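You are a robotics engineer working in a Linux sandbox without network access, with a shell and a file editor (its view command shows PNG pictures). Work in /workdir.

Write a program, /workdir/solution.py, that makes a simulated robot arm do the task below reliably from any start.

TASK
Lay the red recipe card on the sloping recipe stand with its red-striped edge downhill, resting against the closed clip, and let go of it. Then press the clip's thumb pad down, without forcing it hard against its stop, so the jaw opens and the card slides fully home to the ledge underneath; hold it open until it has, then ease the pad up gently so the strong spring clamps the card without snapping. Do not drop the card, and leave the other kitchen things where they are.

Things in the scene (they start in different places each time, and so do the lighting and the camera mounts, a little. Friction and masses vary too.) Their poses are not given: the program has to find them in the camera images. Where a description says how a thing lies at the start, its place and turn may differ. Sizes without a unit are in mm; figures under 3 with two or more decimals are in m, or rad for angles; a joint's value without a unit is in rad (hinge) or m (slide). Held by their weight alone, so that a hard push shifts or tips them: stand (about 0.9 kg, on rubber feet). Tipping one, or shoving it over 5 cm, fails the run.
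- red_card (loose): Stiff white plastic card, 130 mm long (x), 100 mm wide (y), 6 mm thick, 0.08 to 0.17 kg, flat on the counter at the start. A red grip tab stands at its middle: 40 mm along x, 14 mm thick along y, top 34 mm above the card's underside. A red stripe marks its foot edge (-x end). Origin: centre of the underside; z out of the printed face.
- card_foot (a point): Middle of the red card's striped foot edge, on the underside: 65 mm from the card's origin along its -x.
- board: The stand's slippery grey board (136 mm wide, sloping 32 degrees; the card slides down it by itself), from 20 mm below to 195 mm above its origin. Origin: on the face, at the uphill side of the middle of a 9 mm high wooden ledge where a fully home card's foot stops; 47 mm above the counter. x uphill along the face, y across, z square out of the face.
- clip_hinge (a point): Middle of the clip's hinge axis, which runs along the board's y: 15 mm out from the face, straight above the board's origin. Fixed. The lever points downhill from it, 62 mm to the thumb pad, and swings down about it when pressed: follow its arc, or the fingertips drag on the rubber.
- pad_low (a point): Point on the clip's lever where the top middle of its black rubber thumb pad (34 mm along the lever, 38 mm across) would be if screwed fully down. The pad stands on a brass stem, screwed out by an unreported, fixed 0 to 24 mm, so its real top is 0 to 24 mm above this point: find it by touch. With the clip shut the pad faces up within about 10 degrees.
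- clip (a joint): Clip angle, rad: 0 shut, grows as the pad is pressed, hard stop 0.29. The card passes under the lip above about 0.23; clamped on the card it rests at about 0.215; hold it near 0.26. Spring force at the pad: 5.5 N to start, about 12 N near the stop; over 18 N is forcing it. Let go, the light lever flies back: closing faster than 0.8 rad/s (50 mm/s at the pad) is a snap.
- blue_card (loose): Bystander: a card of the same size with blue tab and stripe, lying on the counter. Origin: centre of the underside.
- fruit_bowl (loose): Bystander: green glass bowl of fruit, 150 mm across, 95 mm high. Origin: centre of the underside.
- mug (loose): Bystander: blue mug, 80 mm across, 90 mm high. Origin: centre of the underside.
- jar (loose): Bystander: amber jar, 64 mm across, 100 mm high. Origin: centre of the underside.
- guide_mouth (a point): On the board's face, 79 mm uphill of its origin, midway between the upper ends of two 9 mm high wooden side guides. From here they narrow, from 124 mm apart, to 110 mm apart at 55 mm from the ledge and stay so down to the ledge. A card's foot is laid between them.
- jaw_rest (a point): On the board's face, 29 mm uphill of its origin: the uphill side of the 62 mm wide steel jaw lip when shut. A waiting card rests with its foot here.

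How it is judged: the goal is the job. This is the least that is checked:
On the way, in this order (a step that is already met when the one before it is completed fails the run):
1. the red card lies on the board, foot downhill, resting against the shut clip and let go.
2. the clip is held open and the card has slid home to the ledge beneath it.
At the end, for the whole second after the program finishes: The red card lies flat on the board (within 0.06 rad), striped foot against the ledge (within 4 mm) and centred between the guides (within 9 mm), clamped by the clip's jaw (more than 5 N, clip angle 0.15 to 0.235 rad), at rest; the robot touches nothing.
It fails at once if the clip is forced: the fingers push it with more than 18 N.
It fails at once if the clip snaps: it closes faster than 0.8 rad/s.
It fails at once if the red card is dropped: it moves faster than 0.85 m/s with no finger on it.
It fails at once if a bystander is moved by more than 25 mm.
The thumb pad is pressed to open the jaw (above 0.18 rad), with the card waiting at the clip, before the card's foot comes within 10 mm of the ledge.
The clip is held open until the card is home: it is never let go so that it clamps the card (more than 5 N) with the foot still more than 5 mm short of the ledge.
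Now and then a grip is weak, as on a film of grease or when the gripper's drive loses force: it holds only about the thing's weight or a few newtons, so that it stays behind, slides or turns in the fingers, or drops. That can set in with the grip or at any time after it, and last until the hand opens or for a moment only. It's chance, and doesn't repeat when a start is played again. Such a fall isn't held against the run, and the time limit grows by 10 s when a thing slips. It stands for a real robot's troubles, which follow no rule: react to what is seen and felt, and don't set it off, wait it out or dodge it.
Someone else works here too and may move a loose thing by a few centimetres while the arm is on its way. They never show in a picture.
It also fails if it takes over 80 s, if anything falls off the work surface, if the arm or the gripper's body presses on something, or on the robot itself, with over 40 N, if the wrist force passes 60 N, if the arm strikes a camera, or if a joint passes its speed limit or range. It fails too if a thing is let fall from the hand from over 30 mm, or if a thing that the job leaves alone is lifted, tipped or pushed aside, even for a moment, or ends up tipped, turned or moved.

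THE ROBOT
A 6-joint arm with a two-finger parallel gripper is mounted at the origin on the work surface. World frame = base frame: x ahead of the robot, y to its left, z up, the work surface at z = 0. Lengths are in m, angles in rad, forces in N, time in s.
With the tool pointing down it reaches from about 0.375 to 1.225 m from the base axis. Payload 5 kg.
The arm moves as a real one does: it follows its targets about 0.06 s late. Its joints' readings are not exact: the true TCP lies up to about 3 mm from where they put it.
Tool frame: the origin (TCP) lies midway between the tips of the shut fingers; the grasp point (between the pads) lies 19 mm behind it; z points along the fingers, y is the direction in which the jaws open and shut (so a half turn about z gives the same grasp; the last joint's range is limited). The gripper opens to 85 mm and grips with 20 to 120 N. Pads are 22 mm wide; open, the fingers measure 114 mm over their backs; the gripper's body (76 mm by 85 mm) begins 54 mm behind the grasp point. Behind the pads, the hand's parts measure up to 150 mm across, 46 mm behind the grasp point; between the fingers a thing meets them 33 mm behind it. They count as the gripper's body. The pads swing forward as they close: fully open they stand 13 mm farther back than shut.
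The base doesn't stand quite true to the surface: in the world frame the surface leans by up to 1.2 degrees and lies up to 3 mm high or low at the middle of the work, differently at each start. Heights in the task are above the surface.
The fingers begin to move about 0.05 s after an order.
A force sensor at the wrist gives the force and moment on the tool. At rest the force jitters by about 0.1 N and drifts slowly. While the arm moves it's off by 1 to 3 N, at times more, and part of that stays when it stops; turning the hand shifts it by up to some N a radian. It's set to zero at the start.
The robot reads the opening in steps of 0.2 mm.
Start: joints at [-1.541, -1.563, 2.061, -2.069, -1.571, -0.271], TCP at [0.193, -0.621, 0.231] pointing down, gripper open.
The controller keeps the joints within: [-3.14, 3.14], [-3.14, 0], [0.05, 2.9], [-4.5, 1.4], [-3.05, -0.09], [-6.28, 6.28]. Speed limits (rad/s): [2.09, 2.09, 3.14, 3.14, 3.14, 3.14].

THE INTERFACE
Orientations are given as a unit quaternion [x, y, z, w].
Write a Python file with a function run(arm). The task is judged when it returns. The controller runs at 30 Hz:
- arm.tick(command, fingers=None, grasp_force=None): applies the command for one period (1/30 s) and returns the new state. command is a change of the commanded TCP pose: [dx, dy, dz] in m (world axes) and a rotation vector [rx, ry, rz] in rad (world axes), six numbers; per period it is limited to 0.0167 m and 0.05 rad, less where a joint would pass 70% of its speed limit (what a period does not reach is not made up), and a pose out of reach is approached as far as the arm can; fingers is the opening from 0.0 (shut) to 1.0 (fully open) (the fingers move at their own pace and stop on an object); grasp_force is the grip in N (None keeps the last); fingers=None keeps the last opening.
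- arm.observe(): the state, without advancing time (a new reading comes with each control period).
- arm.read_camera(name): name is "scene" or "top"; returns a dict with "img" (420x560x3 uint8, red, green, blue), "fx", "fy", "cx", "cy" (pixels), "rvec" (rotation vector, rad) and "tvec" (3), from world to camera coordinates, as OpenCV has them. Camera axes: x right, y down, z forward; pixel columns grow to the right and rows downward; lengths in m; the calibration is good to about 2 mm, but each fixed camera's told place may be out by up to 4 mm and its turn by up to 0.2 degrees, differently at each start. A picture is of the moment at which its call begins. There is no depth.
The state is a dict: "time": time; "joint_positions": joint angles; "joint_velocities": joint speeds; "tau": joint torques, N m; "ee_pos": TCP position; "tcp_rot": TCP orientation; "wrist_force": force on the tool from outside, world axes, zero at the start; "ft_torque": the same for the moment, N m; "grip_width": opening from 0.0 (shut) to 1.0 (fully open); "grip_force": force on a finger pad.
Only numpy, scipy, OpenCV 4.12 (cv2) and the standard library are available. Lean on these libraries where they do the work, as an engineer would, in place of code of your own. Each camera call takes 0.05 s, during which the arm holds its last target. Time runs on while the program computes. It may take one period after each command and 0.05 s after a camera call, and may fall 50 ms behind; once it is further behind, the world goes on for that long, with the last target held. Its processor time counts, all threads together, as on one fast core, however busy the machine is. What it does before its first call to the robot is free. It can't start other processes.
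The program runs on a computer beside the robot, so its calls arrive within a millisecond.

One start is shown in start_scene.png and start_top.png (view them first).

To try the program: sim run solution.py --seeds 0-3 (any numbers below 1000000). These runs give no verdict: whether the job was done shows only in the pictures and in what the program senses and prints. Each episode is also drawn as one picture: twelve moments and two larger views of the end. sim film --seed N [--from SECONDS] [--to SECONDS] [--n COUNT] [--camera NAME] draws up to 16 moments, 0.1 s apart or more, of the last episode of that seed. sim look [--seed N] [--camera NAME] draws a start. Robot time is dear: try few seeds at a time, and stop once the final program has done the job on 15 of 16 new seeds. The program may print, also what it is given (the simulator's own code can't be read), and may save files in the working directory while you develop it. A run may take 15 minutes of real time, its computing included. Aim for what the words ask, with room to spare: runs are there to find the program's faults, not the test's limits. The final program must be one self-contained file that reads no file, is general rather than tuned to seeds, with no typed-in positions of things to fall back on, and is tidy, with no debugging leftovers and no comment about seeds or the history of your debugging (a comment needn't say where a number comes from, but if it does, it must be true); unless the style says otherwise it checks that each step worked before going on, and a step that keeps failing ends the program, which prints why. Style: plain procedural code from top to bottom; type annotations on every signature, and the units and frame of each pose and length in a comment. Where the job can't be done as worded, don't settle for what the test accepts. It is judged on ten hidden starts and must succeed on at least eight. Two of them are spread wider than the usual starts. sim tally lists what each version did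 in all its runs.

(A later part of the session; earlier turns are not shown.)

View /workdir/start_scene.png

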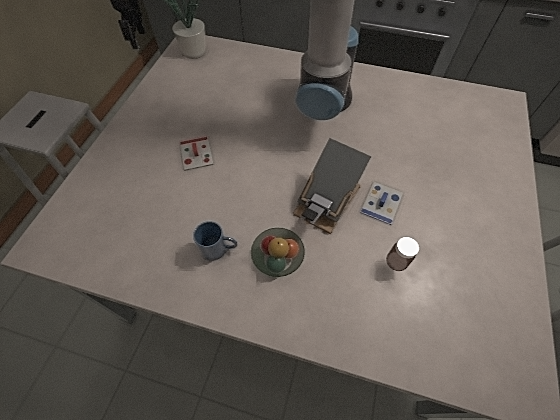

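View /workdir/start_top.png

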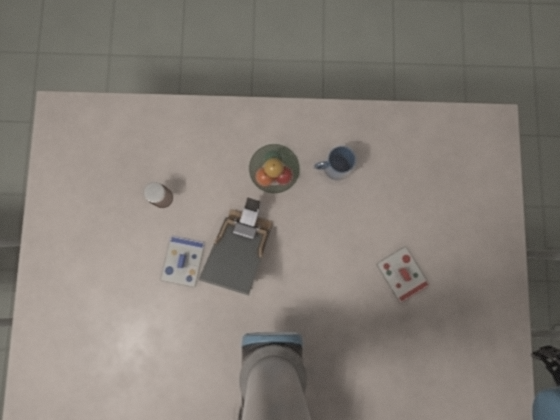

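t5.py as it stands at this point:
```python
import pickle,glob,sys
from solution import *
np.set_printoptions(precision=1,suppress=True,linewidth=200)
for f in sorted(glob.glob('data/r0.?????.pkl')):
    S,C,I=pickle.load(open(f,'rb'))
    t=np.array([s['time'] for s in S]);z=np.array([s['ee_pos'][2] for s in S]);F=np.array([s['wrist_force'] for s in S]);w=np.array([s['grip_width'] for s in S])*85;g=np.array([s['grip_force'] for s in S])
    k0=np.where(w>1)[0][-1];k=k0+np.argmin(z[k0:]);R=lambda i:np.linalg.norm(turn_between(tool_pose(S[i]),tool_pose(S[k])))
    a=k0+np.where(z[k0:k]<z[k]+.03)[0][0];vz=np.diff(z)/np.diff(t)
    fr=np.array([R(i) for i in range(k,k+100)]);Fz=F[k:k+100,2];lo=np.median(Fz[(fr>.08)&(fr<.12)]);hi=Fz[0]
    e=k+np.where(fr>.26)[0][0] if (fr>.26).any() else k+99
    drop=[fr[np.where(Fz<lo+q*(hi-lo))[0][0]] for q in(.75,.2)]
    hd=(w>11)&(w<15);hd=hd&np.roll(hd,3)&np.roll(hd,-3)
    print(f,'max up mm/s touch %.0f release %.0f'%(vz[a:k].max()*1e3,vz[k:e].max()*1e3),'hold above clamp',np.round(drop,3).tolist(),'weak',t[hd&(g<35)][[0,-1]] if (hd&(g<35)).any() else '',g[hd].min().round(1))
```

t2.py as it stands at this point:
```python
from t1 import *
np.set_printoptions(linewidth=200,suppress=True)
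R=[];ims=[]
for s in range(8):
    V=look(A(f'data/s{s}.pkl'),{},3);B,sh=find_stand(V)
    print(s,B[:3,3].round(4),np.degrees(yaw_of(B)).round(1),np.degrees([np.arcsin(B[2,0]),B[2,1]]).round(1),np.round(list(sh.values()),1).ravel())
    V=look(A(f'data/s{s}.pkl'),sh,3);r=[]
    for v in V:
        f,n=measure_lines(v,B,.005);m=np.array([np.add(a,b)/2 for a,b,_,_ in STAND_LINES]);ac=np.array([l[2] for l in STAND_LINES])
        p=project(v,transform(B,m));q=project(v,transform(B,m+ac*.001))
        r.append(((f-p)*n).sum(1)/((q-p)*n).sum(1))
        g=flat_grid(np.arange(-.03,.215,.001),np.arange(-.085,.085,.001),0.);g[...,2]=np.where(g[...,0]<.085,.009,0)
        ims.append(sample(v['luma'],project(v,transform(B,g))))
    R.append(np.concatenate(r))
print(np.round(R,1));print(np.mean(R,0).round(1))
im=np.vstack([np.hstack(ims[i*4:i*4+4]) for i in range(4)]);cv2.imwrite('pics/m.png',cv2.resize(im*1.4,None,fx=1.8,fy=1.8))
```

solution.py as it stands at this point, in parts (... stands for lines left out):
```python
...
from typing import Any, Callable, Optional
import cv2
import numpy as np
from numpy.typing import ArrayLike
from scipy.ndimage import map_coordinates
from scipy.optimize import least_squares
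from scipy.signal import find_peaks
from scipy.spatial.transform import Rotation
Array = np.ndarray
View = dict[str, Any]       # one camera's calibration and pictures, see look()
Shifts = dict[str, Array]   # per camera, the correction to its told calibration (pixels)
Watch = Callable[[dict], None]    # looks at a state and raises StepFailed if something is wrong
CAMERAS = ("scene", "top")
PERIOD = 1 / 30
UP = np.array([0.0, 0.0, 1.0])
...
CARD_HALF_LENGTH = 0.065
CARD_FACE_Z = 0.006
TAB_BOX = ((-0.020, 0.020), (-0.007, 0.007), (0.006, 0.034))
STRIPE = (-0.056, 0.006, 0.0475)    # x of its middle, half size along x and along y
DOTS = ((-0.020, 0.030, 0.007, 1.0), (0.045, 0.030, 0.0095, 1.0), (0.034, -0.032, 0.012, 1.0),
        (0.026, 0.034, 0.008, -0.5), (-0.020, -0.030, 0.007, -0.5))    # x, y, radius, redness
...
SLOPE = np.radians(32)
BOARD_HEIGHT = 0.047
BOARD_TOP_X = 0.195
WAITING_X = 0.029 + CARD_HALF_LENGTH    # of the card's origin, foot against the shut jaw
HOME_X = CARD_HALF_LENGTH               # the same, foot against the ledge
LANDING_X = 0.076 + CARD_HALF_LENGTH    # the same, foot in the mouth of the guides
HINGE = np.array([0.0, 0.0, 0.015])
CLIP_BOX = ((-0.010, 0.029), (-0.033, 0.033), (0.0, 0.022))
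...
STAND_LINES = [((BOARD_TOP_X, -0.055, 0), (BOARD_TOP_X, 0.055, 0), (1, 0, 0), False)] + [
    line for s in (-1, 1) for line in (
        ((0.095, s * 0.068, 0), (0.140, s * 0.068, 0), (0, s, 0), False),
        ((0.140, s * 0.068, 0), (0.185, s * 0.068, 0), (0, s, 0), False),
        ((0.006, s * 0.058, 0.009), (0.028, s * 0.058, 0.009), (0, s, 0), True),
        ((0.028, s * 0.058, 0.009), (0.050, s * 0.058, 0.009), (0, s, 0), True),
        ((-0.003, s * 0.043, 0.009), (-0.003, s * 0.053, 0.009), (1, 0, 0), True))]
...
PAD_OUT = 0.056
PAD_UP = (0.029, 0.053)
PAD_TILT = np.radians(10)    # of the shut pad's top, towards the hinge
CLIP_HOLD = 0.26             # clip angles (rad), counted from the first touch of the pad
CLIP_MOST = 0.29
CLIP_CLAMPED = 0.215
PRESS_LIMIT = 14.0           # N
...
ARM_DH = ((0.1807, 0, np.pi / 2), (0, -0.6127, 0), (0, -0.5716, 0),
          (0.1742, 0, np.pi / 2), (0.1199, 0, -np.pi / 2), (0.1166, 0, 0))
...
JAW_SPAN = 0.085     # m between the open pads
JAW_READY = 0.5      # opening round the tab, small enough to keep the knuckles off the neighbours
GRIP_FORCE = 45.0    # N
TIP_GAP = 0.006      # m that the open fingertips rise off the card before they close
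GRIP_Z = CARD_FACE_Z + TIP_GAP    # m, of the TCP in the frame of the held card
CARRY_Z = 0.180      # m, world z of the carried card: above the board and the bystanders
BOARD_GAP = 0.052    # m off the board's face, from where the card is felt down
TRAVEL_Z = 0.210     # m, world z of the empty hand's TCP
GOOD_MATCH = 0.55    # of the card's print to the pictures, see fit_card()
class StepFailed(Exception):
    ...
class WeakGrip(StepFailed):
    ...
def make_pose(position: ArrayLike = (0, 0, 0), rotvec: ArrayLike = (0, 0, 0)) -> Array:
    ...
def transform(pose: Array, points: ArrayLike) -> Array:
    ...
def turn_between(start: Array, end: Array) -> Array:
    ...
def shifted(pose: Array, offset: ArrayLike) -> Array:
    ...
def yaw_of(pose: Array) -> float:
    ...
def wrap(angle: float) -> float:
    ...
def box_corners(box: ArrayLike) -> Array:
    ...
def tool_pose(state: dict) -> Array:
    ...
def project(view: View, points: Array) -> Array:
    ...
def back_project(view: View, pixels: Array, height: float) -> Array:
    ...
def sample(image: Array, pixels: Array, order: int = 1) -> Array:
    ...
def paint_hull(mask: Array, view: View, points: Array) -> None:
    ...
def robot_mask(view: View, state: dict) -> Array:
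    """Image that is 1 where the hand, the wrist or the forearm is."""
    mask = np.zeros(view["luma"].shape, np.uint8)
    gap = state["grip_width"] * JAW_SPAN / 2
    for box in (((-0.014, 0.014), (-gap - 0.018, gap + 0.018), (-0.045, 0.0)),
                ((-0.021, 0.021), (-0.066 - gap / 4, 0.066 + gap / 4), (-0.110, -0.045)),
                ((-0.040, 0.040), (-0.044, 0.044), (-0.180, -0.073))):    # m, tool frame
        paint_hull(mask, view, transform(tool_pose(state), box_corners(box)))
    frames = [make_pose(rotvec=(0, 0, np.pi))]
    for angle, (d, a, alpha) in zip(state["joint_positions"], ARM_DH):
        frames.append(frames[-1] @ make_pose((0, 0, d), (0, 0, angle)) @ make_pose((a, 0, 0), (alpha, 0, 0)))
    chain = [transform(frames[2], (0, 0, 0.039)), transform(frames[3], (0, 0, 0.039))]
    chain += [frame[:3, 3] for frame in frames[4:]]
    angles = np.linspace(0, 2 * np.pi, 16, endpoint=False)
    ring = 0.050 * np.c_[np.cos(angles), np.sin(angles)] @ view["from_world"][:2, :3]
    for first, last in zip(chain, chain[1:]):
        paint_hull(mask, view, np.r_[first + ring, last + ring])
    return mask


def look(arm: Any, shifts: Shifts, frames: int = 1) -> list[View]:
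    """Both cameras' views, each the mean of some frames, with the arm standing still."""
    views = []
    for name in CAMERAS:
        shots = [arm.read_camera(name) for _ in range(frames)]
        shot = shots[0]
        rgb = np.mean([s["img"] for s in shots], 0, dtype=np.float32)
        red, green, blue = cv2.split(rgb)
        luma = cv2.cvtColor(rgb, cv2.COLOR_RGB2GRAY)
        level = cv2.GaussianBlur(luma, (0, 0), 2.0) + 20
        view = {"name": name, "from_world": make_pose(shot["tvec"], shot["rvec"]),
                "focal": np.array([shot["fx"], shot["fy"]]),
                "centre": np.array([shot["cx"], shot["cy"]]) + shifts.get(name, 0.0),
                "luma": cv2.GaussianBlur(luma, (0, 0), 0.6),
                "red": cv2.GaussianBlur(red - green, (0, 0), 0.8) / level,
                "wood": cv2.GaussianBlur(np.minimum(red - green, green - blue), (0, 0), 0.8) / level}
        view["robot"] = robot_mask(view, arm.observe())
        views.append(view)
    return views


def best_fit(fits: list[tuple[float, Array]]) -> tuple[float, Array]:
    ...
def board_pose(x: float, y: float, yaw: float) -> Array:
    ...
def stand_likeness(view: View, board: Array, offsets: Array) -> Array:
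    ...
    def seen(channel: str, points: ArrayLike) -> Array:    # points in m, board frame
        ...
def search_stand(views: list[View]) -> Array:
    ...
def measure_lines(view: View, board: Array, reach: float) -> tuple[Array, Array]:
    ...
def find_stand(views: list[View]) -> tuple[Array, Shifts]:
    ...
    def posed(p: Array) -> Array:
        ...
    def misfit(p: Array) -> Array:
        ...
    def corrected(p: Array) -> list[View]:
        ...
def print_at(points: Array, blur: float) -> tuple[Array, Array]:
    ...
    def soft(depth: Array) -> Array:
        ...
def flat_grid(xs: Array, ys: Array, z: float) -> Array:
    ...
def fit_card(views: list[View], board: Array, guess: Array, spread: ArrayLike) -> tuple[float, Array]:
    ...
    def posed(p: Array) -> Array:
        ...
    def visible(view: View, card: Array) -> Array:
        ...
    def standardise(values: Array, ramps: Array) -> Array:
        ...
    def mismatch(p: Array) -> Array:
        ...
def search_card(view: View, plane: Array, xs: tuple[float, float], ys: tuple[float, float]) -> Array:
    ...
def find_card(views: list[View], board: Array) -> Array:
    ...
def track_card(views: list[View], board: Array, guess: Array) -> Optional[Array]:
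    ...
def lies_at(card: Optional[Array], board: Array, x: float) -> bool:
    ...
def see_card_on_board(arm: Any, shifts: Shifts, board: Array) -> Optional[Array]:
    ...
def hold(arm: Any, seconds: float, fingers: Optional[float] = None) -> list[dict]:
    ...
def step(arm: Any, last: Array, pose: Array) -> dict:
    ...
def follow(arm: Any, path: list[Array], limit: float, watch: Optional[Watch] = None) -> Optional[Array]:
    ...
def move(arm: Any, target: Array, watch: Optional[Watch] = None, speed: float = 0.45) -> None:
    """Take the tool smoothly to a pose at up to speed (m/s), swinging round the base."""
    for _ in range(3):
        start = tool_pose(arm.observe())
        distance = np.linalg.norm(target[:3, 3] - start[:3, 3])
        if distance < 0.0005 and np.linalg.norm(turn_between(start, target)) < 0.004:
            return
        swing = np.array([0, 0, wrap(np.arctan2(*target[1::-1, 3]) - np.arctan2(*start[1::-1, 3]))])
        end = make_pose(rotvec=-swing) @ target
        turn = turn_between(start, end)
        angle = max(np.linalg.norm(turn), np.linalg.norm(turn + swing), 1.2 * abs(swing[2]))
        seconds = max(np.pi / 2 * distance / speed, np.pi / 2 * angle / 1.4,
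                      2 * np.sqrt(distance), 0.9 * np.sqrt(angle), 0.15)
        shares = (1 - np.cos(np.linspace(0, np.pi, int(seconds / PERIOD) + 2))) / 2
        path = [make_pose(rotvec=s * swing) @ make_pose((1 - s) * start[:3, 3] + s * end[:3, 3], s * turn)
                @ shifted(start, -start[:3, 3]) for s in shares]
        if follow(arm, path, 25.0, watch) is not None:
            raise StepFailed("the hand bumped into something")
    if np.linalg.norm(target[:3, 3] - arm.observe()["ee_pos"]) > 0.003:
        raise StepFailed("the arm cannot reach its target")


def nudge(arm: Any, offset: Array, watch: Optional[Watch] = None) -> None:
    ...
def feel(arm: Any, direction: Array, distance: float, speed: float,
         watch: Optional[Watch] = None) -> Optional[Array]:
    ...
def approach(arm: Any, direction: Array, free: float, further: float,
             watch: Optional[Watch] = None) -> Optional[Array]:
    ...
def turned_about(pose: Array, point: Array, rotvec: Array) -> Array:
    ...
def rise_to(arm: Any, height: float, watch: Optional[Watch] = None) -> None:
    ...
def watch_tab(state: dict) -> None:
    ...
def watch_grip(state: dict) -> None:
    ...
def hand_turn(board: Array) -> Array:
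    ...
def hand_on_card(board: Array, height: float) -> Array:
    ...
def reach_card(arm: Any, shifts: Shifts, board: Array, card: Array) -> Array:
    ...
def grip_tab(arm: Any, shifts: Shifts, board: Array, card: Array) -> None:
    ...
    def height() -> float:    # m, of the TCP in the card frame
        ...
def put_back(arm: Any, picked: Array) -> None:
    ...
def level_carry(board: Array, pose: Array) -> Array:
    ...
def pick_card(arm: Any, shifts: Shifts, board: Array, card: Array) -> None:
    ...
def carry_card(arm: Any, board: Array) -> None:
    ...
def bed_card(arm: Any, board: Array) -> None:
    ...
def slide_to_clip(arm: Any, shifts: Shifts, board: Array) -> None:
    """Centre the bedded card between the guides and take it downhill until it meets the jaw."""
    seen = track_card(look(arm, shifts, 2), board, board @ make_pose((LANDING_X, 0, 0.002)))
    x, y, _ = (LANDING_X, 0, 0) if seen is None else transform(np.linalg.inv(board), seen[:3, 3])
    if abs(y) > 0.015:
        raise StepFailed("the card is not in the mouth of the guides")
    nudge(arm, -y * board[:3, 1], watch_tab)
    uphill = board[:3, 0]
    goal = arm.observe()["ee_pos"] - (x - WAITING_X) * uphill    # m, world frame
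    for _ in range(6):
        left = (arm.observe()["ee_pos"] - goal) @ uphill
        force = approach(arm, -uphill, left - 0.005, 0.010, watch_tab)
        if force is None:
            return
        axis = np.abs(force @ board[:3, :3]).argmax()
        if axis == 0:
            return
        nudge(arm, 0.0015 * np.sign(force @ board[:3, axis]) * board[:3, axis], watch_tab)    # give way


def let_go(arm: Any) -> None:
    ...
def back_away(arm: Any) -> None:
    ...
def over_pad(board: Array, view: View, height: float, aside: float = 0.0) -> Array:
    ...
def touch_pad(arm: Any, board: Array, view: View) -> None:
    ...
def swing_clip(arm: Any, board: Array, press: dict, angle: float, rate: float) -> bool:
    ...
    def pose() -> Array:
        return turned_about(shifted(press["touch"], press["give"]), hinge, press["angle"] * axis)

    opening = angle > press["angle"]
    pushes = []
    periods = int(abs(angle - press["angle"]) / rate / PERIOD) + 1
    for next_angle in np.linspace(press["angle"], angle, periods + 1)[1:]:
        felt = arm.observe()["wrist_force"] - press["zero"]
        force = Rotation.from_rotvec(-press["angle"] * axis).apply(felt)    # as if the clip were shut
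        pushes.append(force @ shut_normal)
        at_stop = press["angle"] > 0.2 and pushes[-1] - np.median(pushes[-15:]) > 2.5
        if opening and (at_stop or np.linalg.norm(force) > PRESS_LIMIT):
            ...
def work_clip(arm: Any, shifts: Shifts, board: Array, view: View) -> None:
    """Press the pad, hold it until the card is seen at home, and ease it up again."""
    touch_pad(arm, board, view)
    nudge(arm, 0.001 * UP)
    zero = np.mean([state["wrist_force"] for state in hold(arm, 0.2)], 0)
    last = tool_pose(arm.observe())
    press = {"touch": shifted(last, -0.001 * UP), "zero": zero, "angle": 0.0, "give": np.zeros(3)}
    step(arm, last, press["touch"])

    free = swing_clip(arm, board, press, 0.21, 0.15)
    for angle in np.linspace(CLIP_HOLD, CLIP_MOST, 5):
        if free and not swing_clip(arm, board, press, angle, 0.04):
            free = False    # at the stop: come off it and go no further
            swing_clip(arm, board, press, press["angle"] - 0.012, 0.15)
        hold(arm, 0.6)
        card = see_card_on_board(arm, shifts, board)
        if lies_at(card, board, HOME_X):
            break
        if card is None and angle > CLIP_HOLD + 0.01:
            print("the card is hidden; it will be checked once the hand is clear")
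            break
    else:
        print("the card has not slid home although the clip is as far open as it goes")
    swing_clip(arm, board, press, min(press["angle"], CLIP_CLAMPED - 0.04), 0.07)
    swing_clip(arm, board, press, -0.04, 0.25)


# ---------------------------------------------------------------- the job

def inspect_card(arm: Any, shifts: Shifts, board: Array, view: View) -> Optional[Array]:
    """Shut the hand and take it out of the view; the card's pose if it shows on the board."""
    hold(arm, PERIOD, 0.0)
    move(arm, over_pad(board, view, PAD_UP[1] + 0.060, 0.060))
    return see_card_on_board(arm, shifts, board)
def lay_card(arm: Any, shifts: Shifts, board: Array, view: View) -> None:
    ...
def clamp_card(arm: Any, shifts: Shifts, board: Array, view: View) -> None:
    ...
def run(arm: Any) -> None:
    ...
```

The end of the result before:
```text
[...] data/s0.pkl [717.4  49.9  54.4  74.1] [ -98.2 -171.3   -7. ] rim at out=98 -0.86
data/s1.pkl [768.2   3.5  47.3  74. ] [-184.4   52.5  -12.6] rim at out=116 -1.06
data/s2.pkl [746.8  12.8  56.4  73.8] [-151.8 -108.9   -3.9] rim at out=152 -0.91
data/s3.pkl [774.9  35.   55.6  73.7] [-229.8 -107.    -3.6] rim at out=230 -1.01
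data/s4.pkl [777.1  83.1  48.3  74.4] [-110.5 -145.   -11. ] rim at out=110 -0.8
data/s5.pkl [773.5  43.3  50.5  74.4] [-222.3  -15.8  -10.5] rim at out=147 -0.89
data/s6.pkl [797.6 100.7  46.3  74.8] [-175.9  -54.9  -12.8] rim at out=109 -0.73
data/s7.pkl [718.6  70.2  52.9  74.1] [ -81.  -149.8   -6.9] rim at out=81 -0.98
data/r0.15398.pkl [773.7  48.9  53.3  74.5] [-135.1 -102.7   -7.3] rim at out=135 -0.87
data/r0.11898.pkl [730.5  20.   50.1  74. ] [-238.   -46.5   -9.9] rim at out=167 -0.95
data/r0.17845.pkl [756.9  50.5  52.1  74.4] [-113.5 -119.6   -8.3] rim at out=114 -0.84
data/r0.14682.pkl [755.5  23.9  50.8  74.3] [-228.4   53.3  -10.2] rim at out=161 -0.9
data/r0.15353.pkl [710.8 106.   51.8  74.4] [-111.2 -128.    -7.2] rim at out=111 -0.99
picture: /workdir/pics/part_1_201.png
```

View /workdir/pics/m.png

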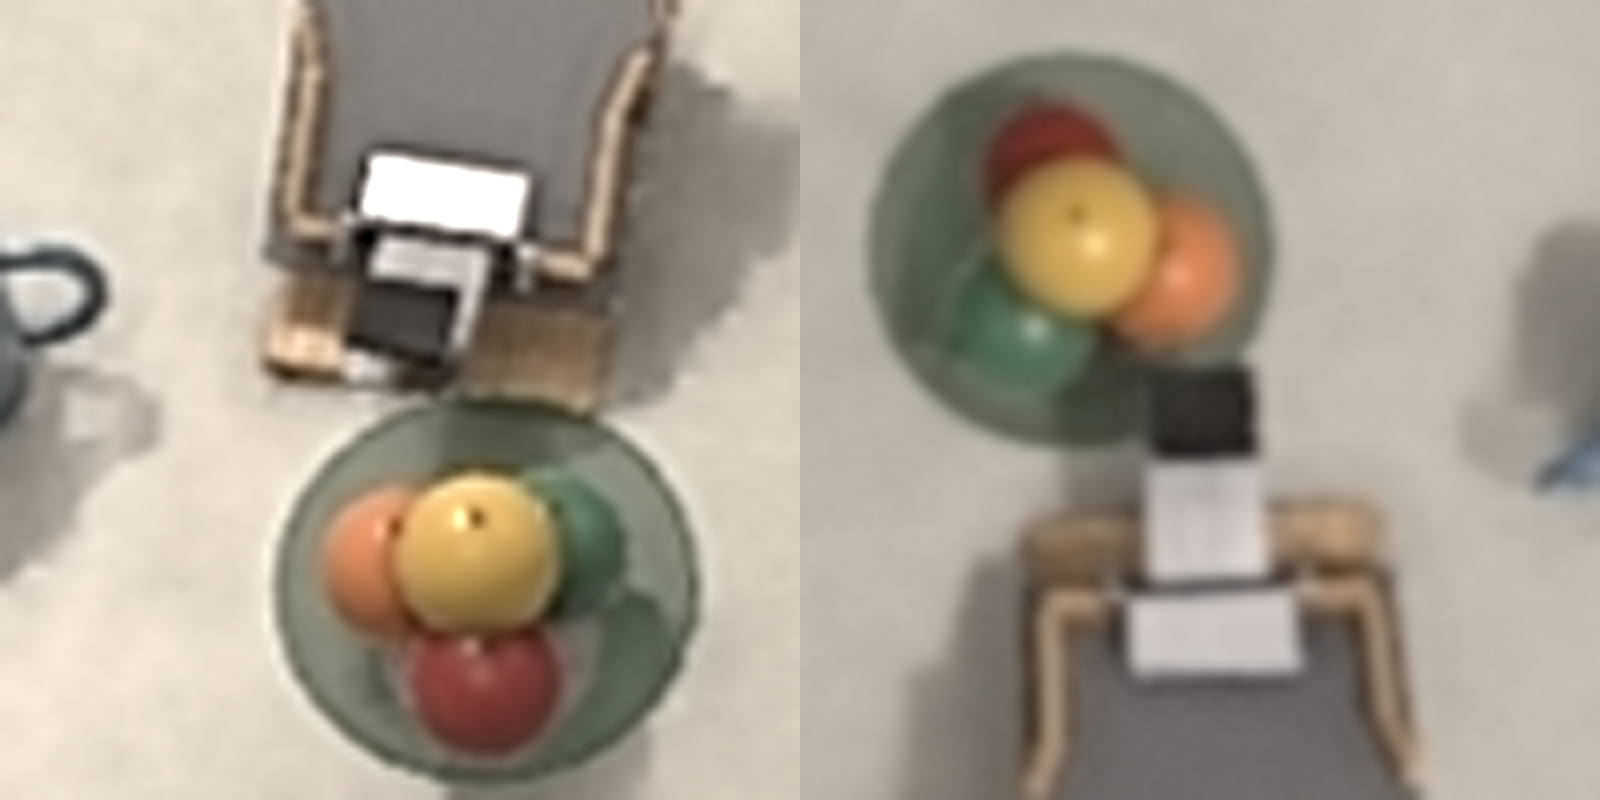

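```bash
cd /workdir; cat > ex.py <<'E'

def run(arm):
    global over_pad
    np.set_printoptions(precision=3,suppress=True)
    views=look(arm,{},3);board,sh=find_stand(views);L=board@make_pose(HINGE,(0,SLOPE,0))
    hold(arm,.1,0.)
    for x,y,lean in((-.053,-.005,-.2),(-.044,.010,0.),(-.044,.006,-.25)):
        over_pad=lambda b,v,h,a=0:L@make_pose((x,y,h),(0,.07,0))@make_pose(rotvec=(lean,0,0))@hand_turn(b)
        move(arm,over_pad(board,0,.16));touch_pad(arm,board,0);nudge(arm,.001*UP)
        zero=np.mean([s['wrist_force'] for s in hold(arm,.2)],0);last=tool_pose(arm.observe())
        p={'touch':shifted(last,-.001*UP),'zero':zero,'angle':0.,'give':np.zeros(3)};step(arm,last,p['touch'])
        r=swing_clip(arm,board,p,.22,.06);print(x,y,lean,r,round(p['angle'],3),arm.observe()['wrist_force']-zero,transform(np.linalg.inv(L),arm.observe()['ee_pos']))
        swing_clip(arm,board,p,-.04,.25)
E
cat solution.py ex.py > devx.py; sim run devx.py --seeds 201
```

```text
seed 201: ran (34.23 s, 0.79 s of it while the program computed)
  peaks (forces smoothed over 0.04 s; joint_speed as a share of its limit): {'wrist_N': 13.72, 'joint_speed': 0.32}
  printed:
    -0.053 -0.005 -0.2 False 0.149 [-5.756  0.612 13.007] [-0.058 -0.005  0.031]
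    -0.044 0.01 0.0 False 0.145 [-5.84   0.882 13.455] [-0.049  0.01   0.03 ]
    -0.044 0.006 -0.25 False 0.151 [-5.494 -0.363 13.285] [-0.049  0.006  0.031]
seed 201 drawn, picture: /workdir/pics/film_61_201.png
1 run
```

```bash
cd /workdir; cat > t8.py <<'E'
import pickle,glob
from solution import *
for f in sorted(glob.glob('data/r0.?????.pkl')):
    S,C,I=pickle.load(open(f,'rb'));z=np.array([s['ee_pos'][2] for s in S]);F=np.array([s['wrist_force'] for s in S]);w=np.array([s['grip_width'] for s in S])*85
    k0=np.where(w>1)[0][-1];k=k0+np.argmin(z[k0:]);R=np.array([np.linalg.norm(turn_between(tool_pose(S[i]),tool_pose(S[k]))) for i in range(k-130,k)])
    print(f,round(max(F[i,2]-np.median(F[i-8:i+1,2]) for i in np.arange(k-130,k)[R<.21]),2))
E
python3 t8.py; python3 - <<'E'
s=open('solution.py').read()
def rep(a,b):
    global s
    assert s.count(a)==1,a
    s=s.replace(a,b)
rep('''at_stop = press["angle"] > 0.2 and pushes[-1] - np.median(pushes[-15:]) > 2.5
        if opening and (at_stop or''','''blocked = press["angle"] > 0.05 and pushes[-1] - np.median(pushes[-12:]) > 2.5
        if opening and (blocked or''')
i=s.index('    free = swing_clip(arm, board, press, 0.21');j=s.index("# ---------------------------------------------------------------- the job")
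s=s[:i]+'''    if not swing_clip(arm, board, press, CLIP_CLAMPED - 0.015, 0.11):
        angle = press["angle"]
        swing_clip(arm, board, press, -0.04, 0.25)
        raise StepFailed(f"the clip is blocked at {angle:.2f} rad: something stands under its lever")
    free = True
    for angle in np.linspace(CLIP_HOLD, CLIP_MOST, 5):
        if free and not swing_clip(arm, board, press, angle, 0.04):
            free = False    # at the stop: come off it and go no further
            swing_clip(arm, board, press, press["angle"] - 0.012, 0.15)
        hold(arm, 0.6)
        card = see_card_on_board(arm, shifts, board)
        if lies_at(card, board, HOME_X):
            break
        if card is None and angle > CLIP_HOLD + 0.01:
            print("the card is hidden; it will be checked once the hand is clear")
            break
    else:
        print("the card has not slid home although the clip is as far open as it goes")
    swing_clip(arm, board, press, CLIP_CLAMPED - 0.04, 0.07)
    swing_clip(arm, board, press, -0.04, 0.25)


'''+s[j:]
rep('view = {"name": name, "from_world"','view = {"from_world"')
rep("        if axis == 0:\n","        if axis == 0:    # the jaw, not a guide or the board\n")
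rep("    chain = [transform(frames[2]","    # Elbow to flange (m, world frame); the forearm runs 0.039 m beside its joints' frames.\n    chain = [transform(frames[2]")
rep('''    """Both cameras' views, each the mean of some frames, with the arm standing still."""''','''    """Both cameras' views, each the mean of some frames, with the arm standing still.

    A view holds the world's pose in the camera frame, the intrinsics (pixels), pictures of
    brightness, redness and wood colour, and the mask of the robot.
    """''')
open('solution.py','w').write(s)
E
sed -n 305,420p solution.py; sim run solution.py --seeds 201
```

```text
data/r0.10266.pkl 0.76
data/r0.11329.pkl 0.9
data/r0.11871.pkl 0.73
data/r0.11898.pkl 1.01
data/r0.13164.pkl 7.81
data/r0.14682.pkl 0.72
data/r0.14776.pkl 1.29
data/r0.15071.pkl 1.06
data/r0.15353.pkl 0.99
data/r0.15398.pkl 0.95
data/r0.15645.pkl 1.2
data/r0.16428.pkl 1.12
data/r0.17109.pkl 1.41
data/r0.17845.pkl 0.68


# ---------------------------------------------------------------- finding the card

def print_at(points: Array, blur: float) -> tuple[Array, Array]:
    """Ink cover and redness of the card's print at points (m, card frame), blurred (m)."""
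    def soft(depth: Array) -> Array:
        return 0.5 + 0.5 * np.tanh(0.85 * depth / blur)

    x, y = points[..., 0], points[..., 1]
    ink = (soft(x - STRIPE[0] + STRIPE[1]) - soft(x - STRIPE[0] - STRIPE[1])) * soft(STRIPE[2] - np.abs(y))
    redness = ink.copy()
    for dot_x, dot_y, radius, dot_redness in DOTS:
        dot = soft(radius - np.hypot(x - dot_x, y - dot_y))
        ink, redness = ink + dot, redness + dot_redness * dot
    return ink, redness


def flat_grid(xs: Array, ys: Array, z: float) -> Array:
    """Grid of points (m, any frame) in the plane at z, indexed [y, x]."""
    return np.stack(np.broadcast_arrays(xs[None, :], ys[:, None], z), -1)


def fit_card(views: list[View], board: Array, guess: Array, spread: ArrayLike) -> tuple[float, Array]:
    """Fit the card's print to the pictures; returns the match (a correlation, up to 1) and the pose.

    spread says how far the guess may be out: three offsets (m) and three turns (rad), card axes.
    """
    face = flat_grid(np.arange(-0.0625, 0.063, 0.0025), np.arange(-0.0475, 0.048, 0.0025),
                     CARD_FACE_Z).reshape(-1, 3)

    def posed(p: Array) -> Array:
        return guess @ make_pose(p[:3], p[3:])

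    def visible(view: View, card: Array) -> Array:
        hidden = view["robot"].copy()
        paint_hull(hidden, view, transform(card, box_corners(TAB_BOX)))
        paint_hull(hidden, view, transform(board, box_corners(CLIP_BOX)))
        hidden = cv2.dilate(hidden, np.ones((3, 3), np.uint8))
        return sample(hidden, project(view, transform(card, face)), 0) == 0

    def standardise(values: Array, ramps: Array) -> Array:
        """The values at unit variance, without the even gradients that lighting adds."""
        values = values - ramps @ (ramps.T @ values)
        return values / (values.std() + 1e-6)

    def mismatch(p: Array) -> Array:
        card = posed(p)
        return np.concatenate([
            standardise(sample(view[channel], project(view, transform(card, points))), ramps) - expected
            for view, channel, points, ramps, expected in patterns])

    p = np.zeros(6)
    for channels in (("red",), ("red", "luma")):    # colour is blurred, so it pulls in from afar
        patterns, ink_seen = [], 0.0
        for view in views:
            points = face[visible(view, posed(p))]
            ink, redness = print_at(points, 0.0025)[0], print_at(points, 0.006)[1]
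            if ink.sum() > 40:
                ink_seen += ink.sum()
                ramps = np.linalg.qr(points)[0]    # spans x, y and a constant
                model = {"red": redness, "luma": -ink}
                patterns += [(view, channel, points, ramps, standardise(model[channel], ramps))
                             for channel in channels]
        if not patterns:
            return 0.0, guess
        p = least_squares(lambda q: np.r_[mismatch(q), 2 * q / spread], p, loss="soft_l1",
                          x_scale=[0.003] * 3 + [0.05] * 3, max_nfev=15, ftol=1e-4).x
    correlation = 1 - np.mean(mismatch(p) ** 2) / 2
    return float(correlation * ink_seen / (ink_seen + 12)), posed(p)


def search_card(view: View, plane: Array, xs: tuple[float, float], ys: tuple[float, float]) -> Array:
    """Rough pose of the card if it lies on the plane's z = 0 within x and y ranges (m, plane frame)."""
    step = 0.004
    grid = flat_grid(np.arange(*xs, step), np.arange(*ys, step), CARD_FACE_Z)
    redness = sample(view["red"], project(view, transform(plane, grid)))
    patch = flat_grid(np.arange(-20, 21) * step, np.arange(-20, 21) * step, 0.0)
    best_score, best = -np.inf, np.eye(4)
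    for yaw in np.linspace(-np.pi, np.pi, 36, endpoint=False):
        points = transform(make_pose(rotvec=(0, 0, -yaw)), patch)
        tab = np.exp(-(points[..., 0] / 0.025) ** 4 - (points[..., 1] / 0.013) ** 2)
        template = (print_at(points, 0.006)[1] + 0.7 * tab).astype(np.float32)
        _, score, _, (column, row) = cv2.minMaxLoc(cv2.matchTemplate(redness, template, cv2.TM_CCOEFF_NORMED))
        if score > best_score:
            best_score, best = score, make_pose(grid[row + 20, column + 20] * (1, 1, 0), (0, 0, yaw))
    return plane @ best


def find_card(views: list[View], board: Array) -> Array:
    """The card's pose wherever it is: on the counter, on the board, or propped up on something."""
    planes = ((np.eye(4), (0.0, 1.1), (-0.8, 0.8)), (board, (-0.04, 0.25), (-0.12, 0.12)))
    guesses = [(view, search_card(view, *plane)) for view in views for plane in planes]
    match, card = best_fit([fit_card(views, board, guess, (0.03, 0.03, 0.008, 0.003, 0.003, 0.3))
                            for _, guess in guesses])
    if match < 0.85:
        fits = [(match + 0.05, card)]    # lying flat is the likelier answer
        for view, guess in guesses:
            ray = np.linalg.inv(view["from_world"])[:3, 3] - guess[:3, 3]
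            fits += [fit_card(views, board, shifted(guess, ray * rise / ray[2]), (0.05,) * 3 + (0.5,) * 3)
                     for rise in (0.005, 0.025, 0.045)]
        match, card = best_fit(fits)
    if match < GOOD_MATCH:
        raise StepFailed("the red card's printed face is nowhere to be seen")
    return card


def track_card(views: list[View], board: Array, guess: Array) -> Optional[Array]:
    """The card's pose if it shows within some centimetres of the guess and in the same plane."""
    spread = (0.03, 0.03, 0.001, 0.002, 0.002, 0.3)
    fits = [fit_card(views, board, guess, spread)]
    if fits[0][0] < 0.8:
        fits += [fit_card(views, board, search_card(view, guess, (-0.15, 0.15), (-0.15, 0.15)), spread)
                 for view in views]
    match, card = best_fit(fits)
    return card if match > GOOD_MATCH else None
seed 201: ran (48.75 s, 2.18 s of it while the program computed)
  peaks (forces smoothed over 0.04 s; joint_speed as a share of its limit): {'wrist_N': 9.9, 'joint_speed': 0.41}
  printed:
    the clip is blocked at 0.14 rad: something stands under its lever
    the clip is blocked at 0.14 rad: something stands under its lever
    stopped: the card did not slide home
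seed 201 drawn, picture: /workdir/pics/film_62_201.png
1 run
```

```bash
cd /workdir; python3 - <<'E'
s=open('solution.py').read()
a='''        turn = turn_between(start, end)
        angle = max('''
assert s.count(a)==1
s=s.replace(a,'''        turn = turn_between(start, end)
        if abs(turn[2]) > 1.5 and abs(arm.observe()["joint_positions"][5] - turn[2]) > 3.8:
            turn *= 1 - 2 * np.pi / np.linalg.norm(turn)    # the long way, to spare the last joint
        angle = max(''')
open('solution.py','w').write(s)
E
cat > ex.py <<'E'

def run(arm):
    P=lambda x,y,yaw:make_pose((x,y,.23),(0,0,yaw))@make_pose(rotvec=(0,np.pi,0))
    for p in (P(.5,.35,.4),P(.5,.35,np.pi-.2),P(.5,0,np.pi-.2),P(.45,-.35,-.5),P(.45,-.35,np.pi+.3)):
        move(arm,p);print(arm.observe()['time'],arm.observe()['joint_positions'].round(2))
E
cat solution.py ex.py > devx.py; sim run devx.py --seeds 201
```

```text
seed 201: ran (21.27 s)
  peaks (forces smoothed over 0.04 s; joint_speed as a share of its limit): {'wrist_N': 1.75, 'joint_speed': 0.44}
  printed:
    5.5667 [ 0.32 -1.63  2.13 -2.07 -1.57 -3.22]
    9.9333 [ 0.32 -1.63  2.13 -2.07 -1.57  0.52]
    11.3333 [-0.36 -1.84  2.3  -2.03 -1.57 -0.16]
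    15.3667 [-0.97 -1.7   2.19 -2.06 -1.57  2.67]
    19.9667 [-0.97 -1.7   2.19 -2.06 -1.57 -1.27]
seed 201 drawn, picture: /workdir/pics/film_63_201.png
1 run
```

```bash
cd /workdir; sim run solution.py --seeds 300-307
```

```text
seed 300: ran (49.7 s, 1.97 s of it while the program computed)
  peaks (forces smoothed over 0.04 s; joint_speed as a share of its limit): {'wrist_N': 9.12, 'joint_speed': 0.45}; upsets: ['red_card was moved 15 mm at 5.7 s']
  printed:
    the card is home under the clip
seed 301: ran (46.73 s, 1.56 s of it while the program computed)
  peaks (forces smoothed over 0.04 s; joint_speed as a share of its limit): {'wrist_N': 9.85, 'joint_speed': 0.45}; upsets: ['red_card was moved 23 mm at 4.5 s']
  printed:
    the card is home under the clip
seed 302: ran (49.94 s, 2.08 s of it while the program computed)
  peaks (forces smoothed over 0.04 s; joint_speed as a share of its limit): {'wrist_N': 8.96, 'joint_speed': 0.44}; upsets: ['red_card was moved 35 mm at 3.4 s']
  printed:
    the card is home under the clip
seed 303: ran (44.43 s, 1.56 s of it while the program computed)
  peaks (forces smoothed over 0.04 s; joint_speed as a share of its limit): {'wrist_N': 8.72, 'joint_speed': 0.41}
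  printed:
    the card is home under the clip
seed 304: ran (44.0 s, 1.57 s of it while the program computed)
  peaks (forces smoothed over 0.04 s; joint_speed as a share of its limit): {'wrist_N': 8.93, 'joint_speed': 0.44}
  printed:
    the card is home under the clip
seed 305: ran (47.71 s, 1.77 s of it while the program computed)
  peaks (forces smoothed over 0.04 s; joint_speed as a share of its limit): {'wrist_N': 9.56, 'joint_speed': 0.51}; upsets: ['red_card was moved 32 mm at 4.3 s']
  printed:
    the card is home under the clip
seed 306: ran (47.4 s, 1.47 s of it while the program computed)
  peaks (forces smoothed over 0.04 s; joint_speed as a share of its limit): {'wrist_N': 9.95, 'joint_speed': 0.44}; upsets: ['red_card was moved 31 mm at 4.3 s']
  printed:
    the card is home under the clip
seed 307: ran (44.93 s, 1.59 s of it while the program computed)
  peaks (forces smoothed over 0.04 s; joint_speed as a share of its limit): {'wrist_N': 9.9, 'joint_speed': 0.44}
  printed:
    the card is home under the clip
seed 300 drawn, picture: /workdir/pics/film_71_300.png
seed 301 drawn, picture: /workdir/pics/film_71_301.png
seed 302 drawn, picture: /workdir/pics/film_71_302.png
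seed 303 drawn, picture: /workdir/pics/film_71_303.png
seed 304 drawn, picture: /workdir/pics/film_71_304.png
seed 305 drawn, picture: /workdir/pics/film_71_305.png
seed 306 drawn, picture: /workdir/pics/film_71_306.png
seed 307 drawn, picture: /workdir/pics/film_71_307.png
8 run
```

```bash
cd /workdir; sim run solution.py --seeds 308-315; python3 - <<'E'
import cv2,glob,numpy as np
T=[]
for s in range(300,316):
    im=cv2.imread(glob.glob(f'pics/film_*_{s}.png')[0]);a=im[675:,600:][110:340,160:480].copy();b=cv2.resize(im[:225,:300][55:170,80:240],(320,230))
    cv2.putText(a,str(s),(2,14),0,.5,(0,255,0));T.append(np.hstack([b,a]))
T+=[T[0]*0]*2
cv2.imwrite('pics/m.png',np.vstack([np.hstack(T[i:i+3]) for i in range(0,18,3)]))
E
```

View /workdir/pics/m.png

```text
seed 308: ran (44.99 s, 1.66 s of it while the program computed)
  peaks (forces smoothed over 0.04 s; joint_speed as a share of its limit): {'wrist_N': 9.29, 'joint_speed': 0.44}; upsets: ['red_card was moved 21 mm at 3.4 s']
  printed:
    the card is home under the clip
seed 309: ran (44.93 s, 1.69 s of it while the program computed)
  peaks (forces smoothed over 0.04 s; joint_speed as a share of its limit): {'wrist_N': 7.59, 'joint_speed': 0.44}
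  printed:
    the card is home under the clip
seed 310: ran (43.44 s, 1.51 s of it while the program computed)
  peaks (forces smoothed over 0.04 s; joint_speed as a share of its limit): {'wrist_N': 9.69, 'joint_speed': 0.38}
  printed:
    the card is home under the clip
seed 311: ran (47.93 s, 1.49 s of it while the program computed)
  peaks (forces smoothed over 0.04 s; joint_speed as a share of its limit): {'wrist_N': 9.04, 'joint_speed': 0.44}
  printed:
    the grip is weak; gripping afresh
    the card is home under the clip
seed 312: ran (46.15 s, 1.68 s of it while the program computed)
  peaks (forces smoothed over 0.04 s; joint_speed as a share of its limit): {'wrist_N': 10.53, 'joint_speed': 0.46}; upsets: ['red_card was moved 31 mm at 5.8 s']
  printed:
    the card is home under the clip
seed 313: ran (45.93 s, 1.53 s of it while the program computed)
  peaks (forces smoothed over 0.04 s; joint_speed as a share of its limit): {'wrist_N': 8.83, 'joint_speed': 0.42}; upsets: ['red_card was moved 16 mm at 4.0 s']
  printed:
    the card is home under the clip
seed 314: ran (47.59 s, 1.39 s of it while the program computed)
  peaks (forces smoothed over 0.04 s; joint_speed as a share of its limit): {'wrist_N': 10.27, 'joint_speed': 0.44}; upsets: ['red_card was moved 18 mm at 3.2 s']
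  printed:
    the card is home under the clip
seed 315: ran (46.73 s, 1.86 s of it while the program computed)
  peaks (forces smoothed over 0.04 s; joint_speed as a share of its limit): {'wrist_N': 9.7, 'joint_speed': 0.44}
  printed:
    the card is home under the clip
seed 308 drawn, picture: /workdir/pics/film_79_308.png
seed 309 drawn, picture: /workdir/pics/film_79_309.png
seed 310 drawn, picture: /workdir/pics/film_79_310.png
seed 311 drawn, picture: /workdir/pics/film_79_311.png
seed 312 drawn, picture: /workdir/pics/film_79_312.png
seed 313 drawn, picture: /workdir/pics/film_79_313.png
seed 314 drawn, picture: /workdir/pics/film_79_314.png
seed 315 drawn, picture: /workdir/pics/film_79_315.png
8 run
```

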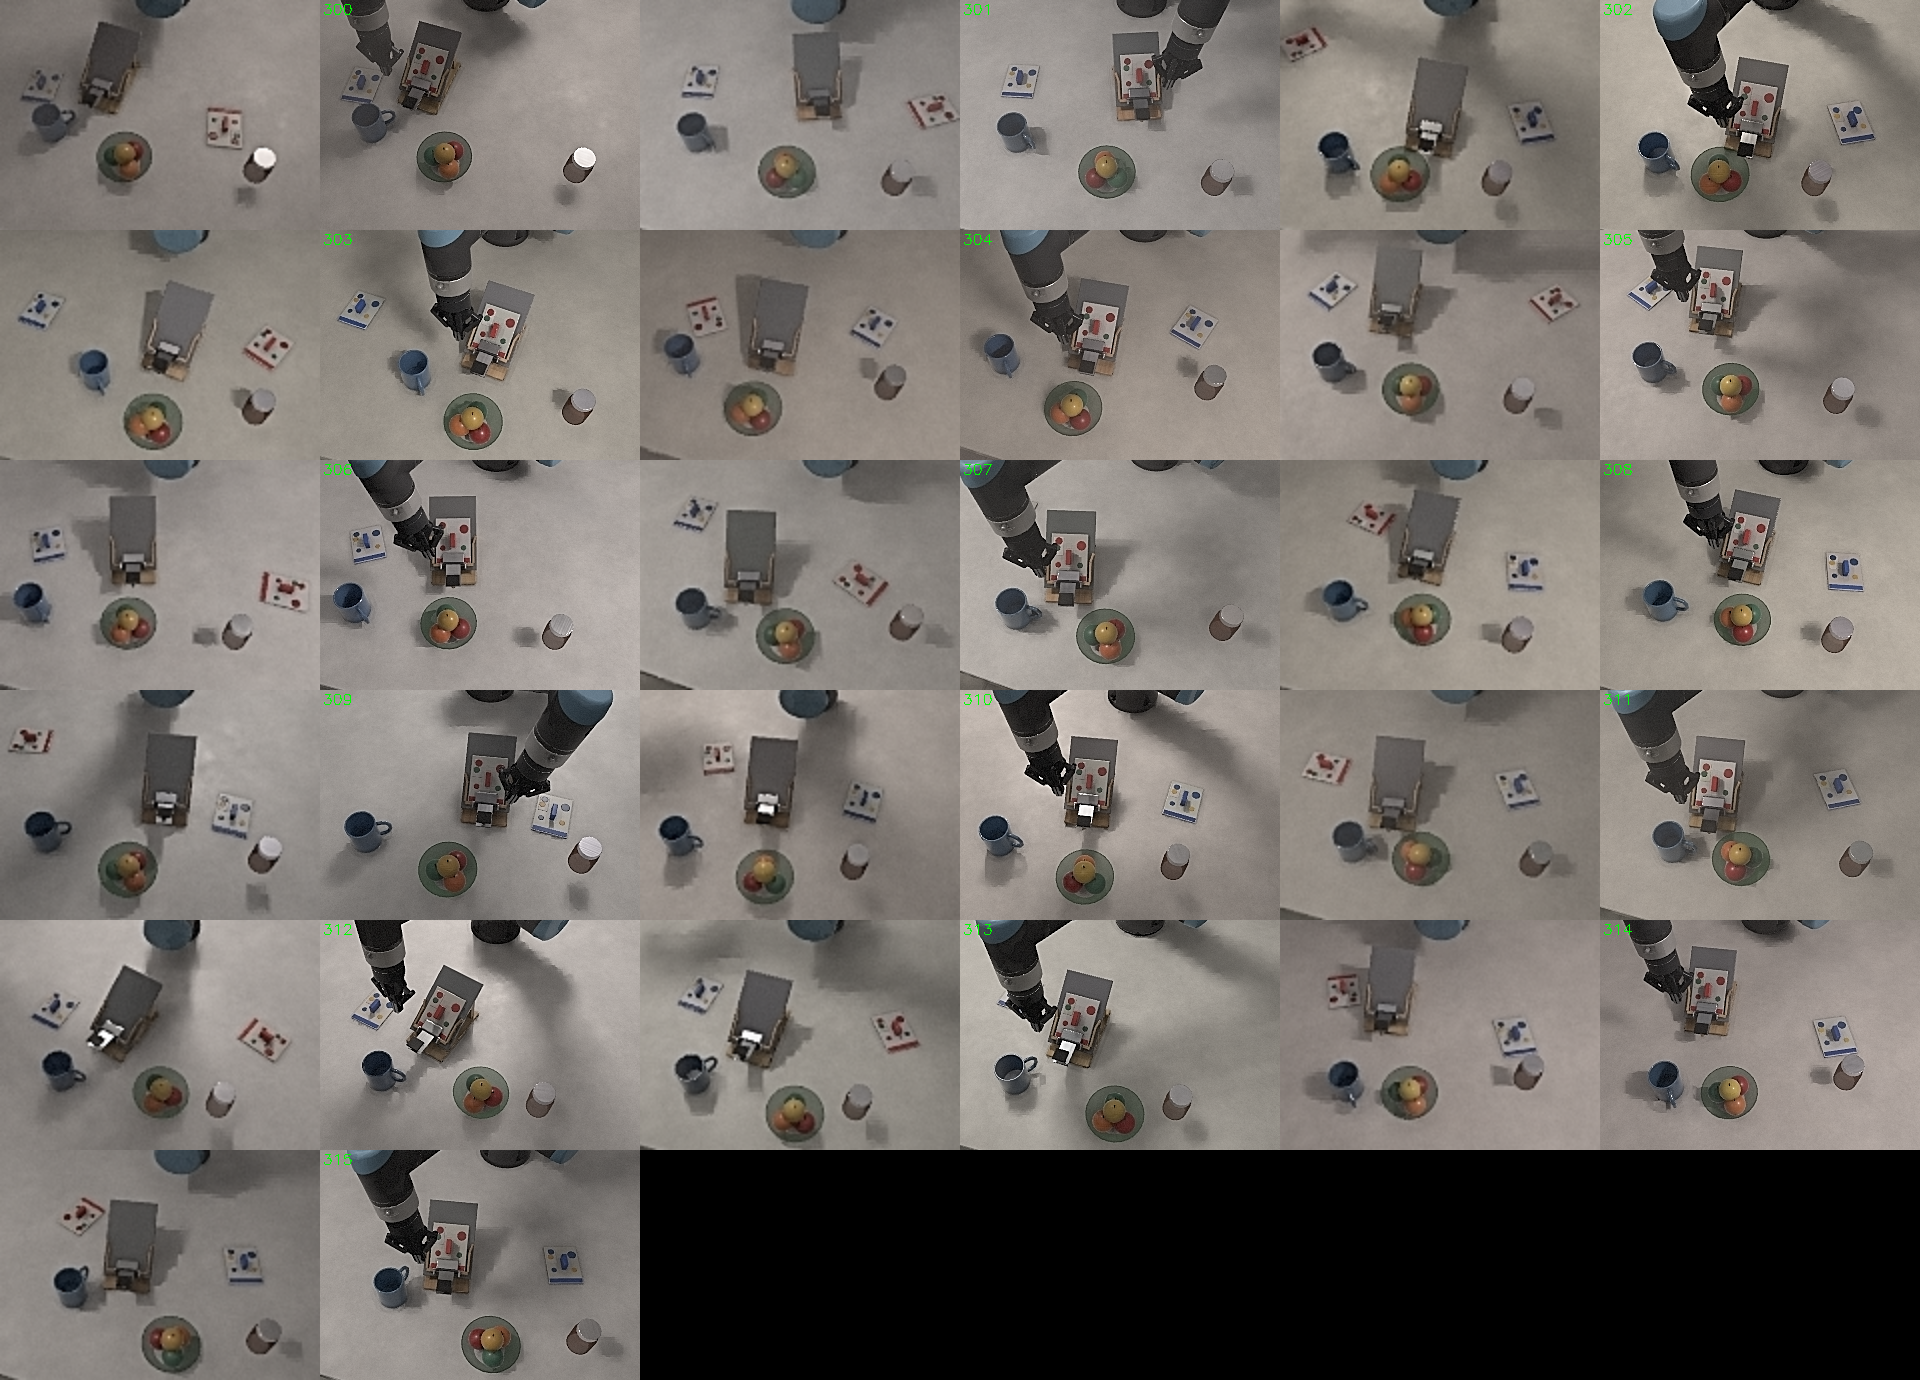

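```bash
cd /workdir; sim tally solution.py | cut -c1-220 | tail -30; grep -n -i "seed\|open(\|pickle" solution.py; wc -l solution.py
```

```text
version 1, cap.py: 8 runs, on seeds 0-7; peak wrist force 0 N, highest fall 0 mm, largest shift of a thing to be left alone 0 mm
version 2, dev.py: 2 runs, on seeds 0-1; peak wrist force 25 N, highest fall 2 mm, largest shift of a thing to be left alone 0 mm
version 3, dev.py: 4 runs, on seeds 1-4; peak wrist force 10 N, highest fall 2 mm, largest shift of a thing to be left alone 0 mm
version 4, cap2.py: 32 runs, on seeds 100-131; peak wrist force 0 N, highest fall 0 mm, largest shift of a thing to be left alone 0 mm
version 5, devi.py: 5 runs, on seeds 0,4-7; peak wrist force 25 N, highest fall 150 mm, largest shift of a thing to be left alone 9 mm
version 6, devi.py: 3 runs, on seeds 1-3; peak wrist force 9 N, highest fall 2 mm, largest shift of a thing to be left alone 0 mm
version 7, dev.py: 6 runs, on seeds 200-205; peak wrist force 17 N, highest fall 2 mm, largest shift of a thing to be left alone 0 mm
version 8, devx.py: 1 runs, on seeds 201; peak wrist force 14 N, highest fall 0 mm, largest shift of a thing to be left alone 0 mm
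version 9, solution.py: 1 runs, on seeds 201; peak wrist force 10 N, highest fall 0 mm, largest shift of a thing to be left alone 0 mm
version 10, devx.py: 1 runs, on seeds 201; peak wrist force 2 N, highest fall 0 mm, largest shift of a thing to be left alone 0 mm
version 11, solution.py as it stands: 16 runs, on seeds 300-315; peak wrist force 10 N, highest fall 2 mm, largest shift of a thing to be left alone 0 mm
845 solution.py
```

```bash
cd /workdir; python3 - <<'E'
import pickle,numpy as np,cv2
S,C,I=pickle.load(open('data/r0.11871.pkl','rb'));L=[];last=-1
for n,s,r in I:
    if n=='scene' and s['time']-last>1:
        last=s['time'];a=cv2.resize(r['img'][205:285,190:280,::-1],None,fx=5,fy=5,interpolation=2);cv2.putText(a,'%.1f'%last,(2,14),0,.5,(0,255,0))
        for g in range(0,450,50): cv2.line(a,(g,20),(g,400),(0,200,200));cv2.line(a,(0,g),(450,g),(0,200,200))
        L.append(a)
cv2.imwrite('pics/m.png',np.vstack([np.hstack(L[:4]),np.hstack(L[4:8])]))
E
```

View /workdir/pics/m.png

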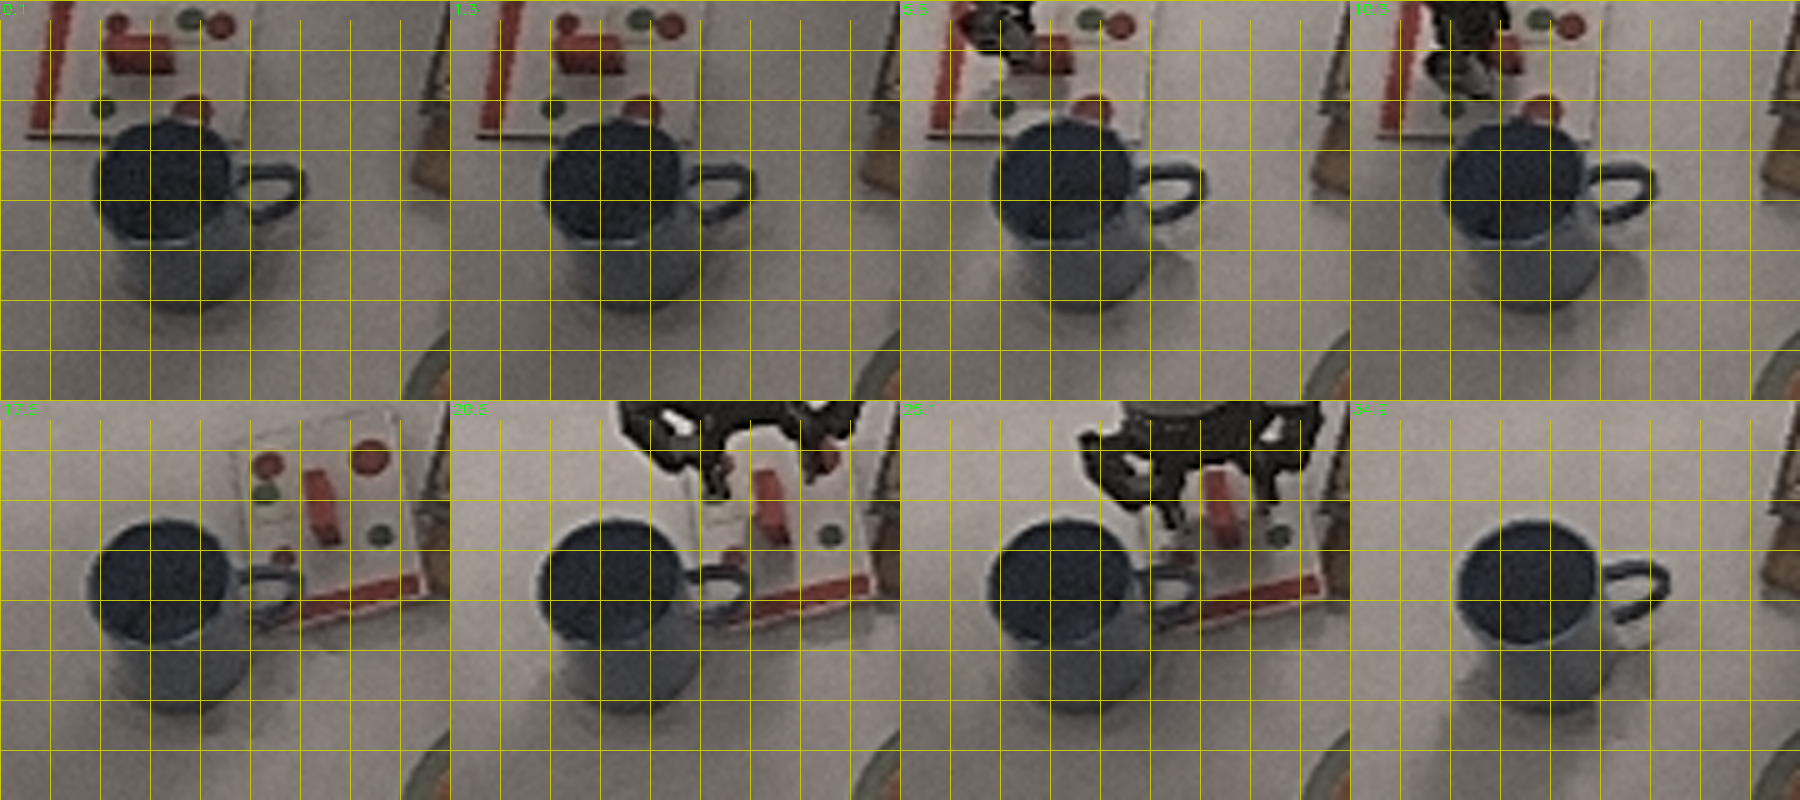

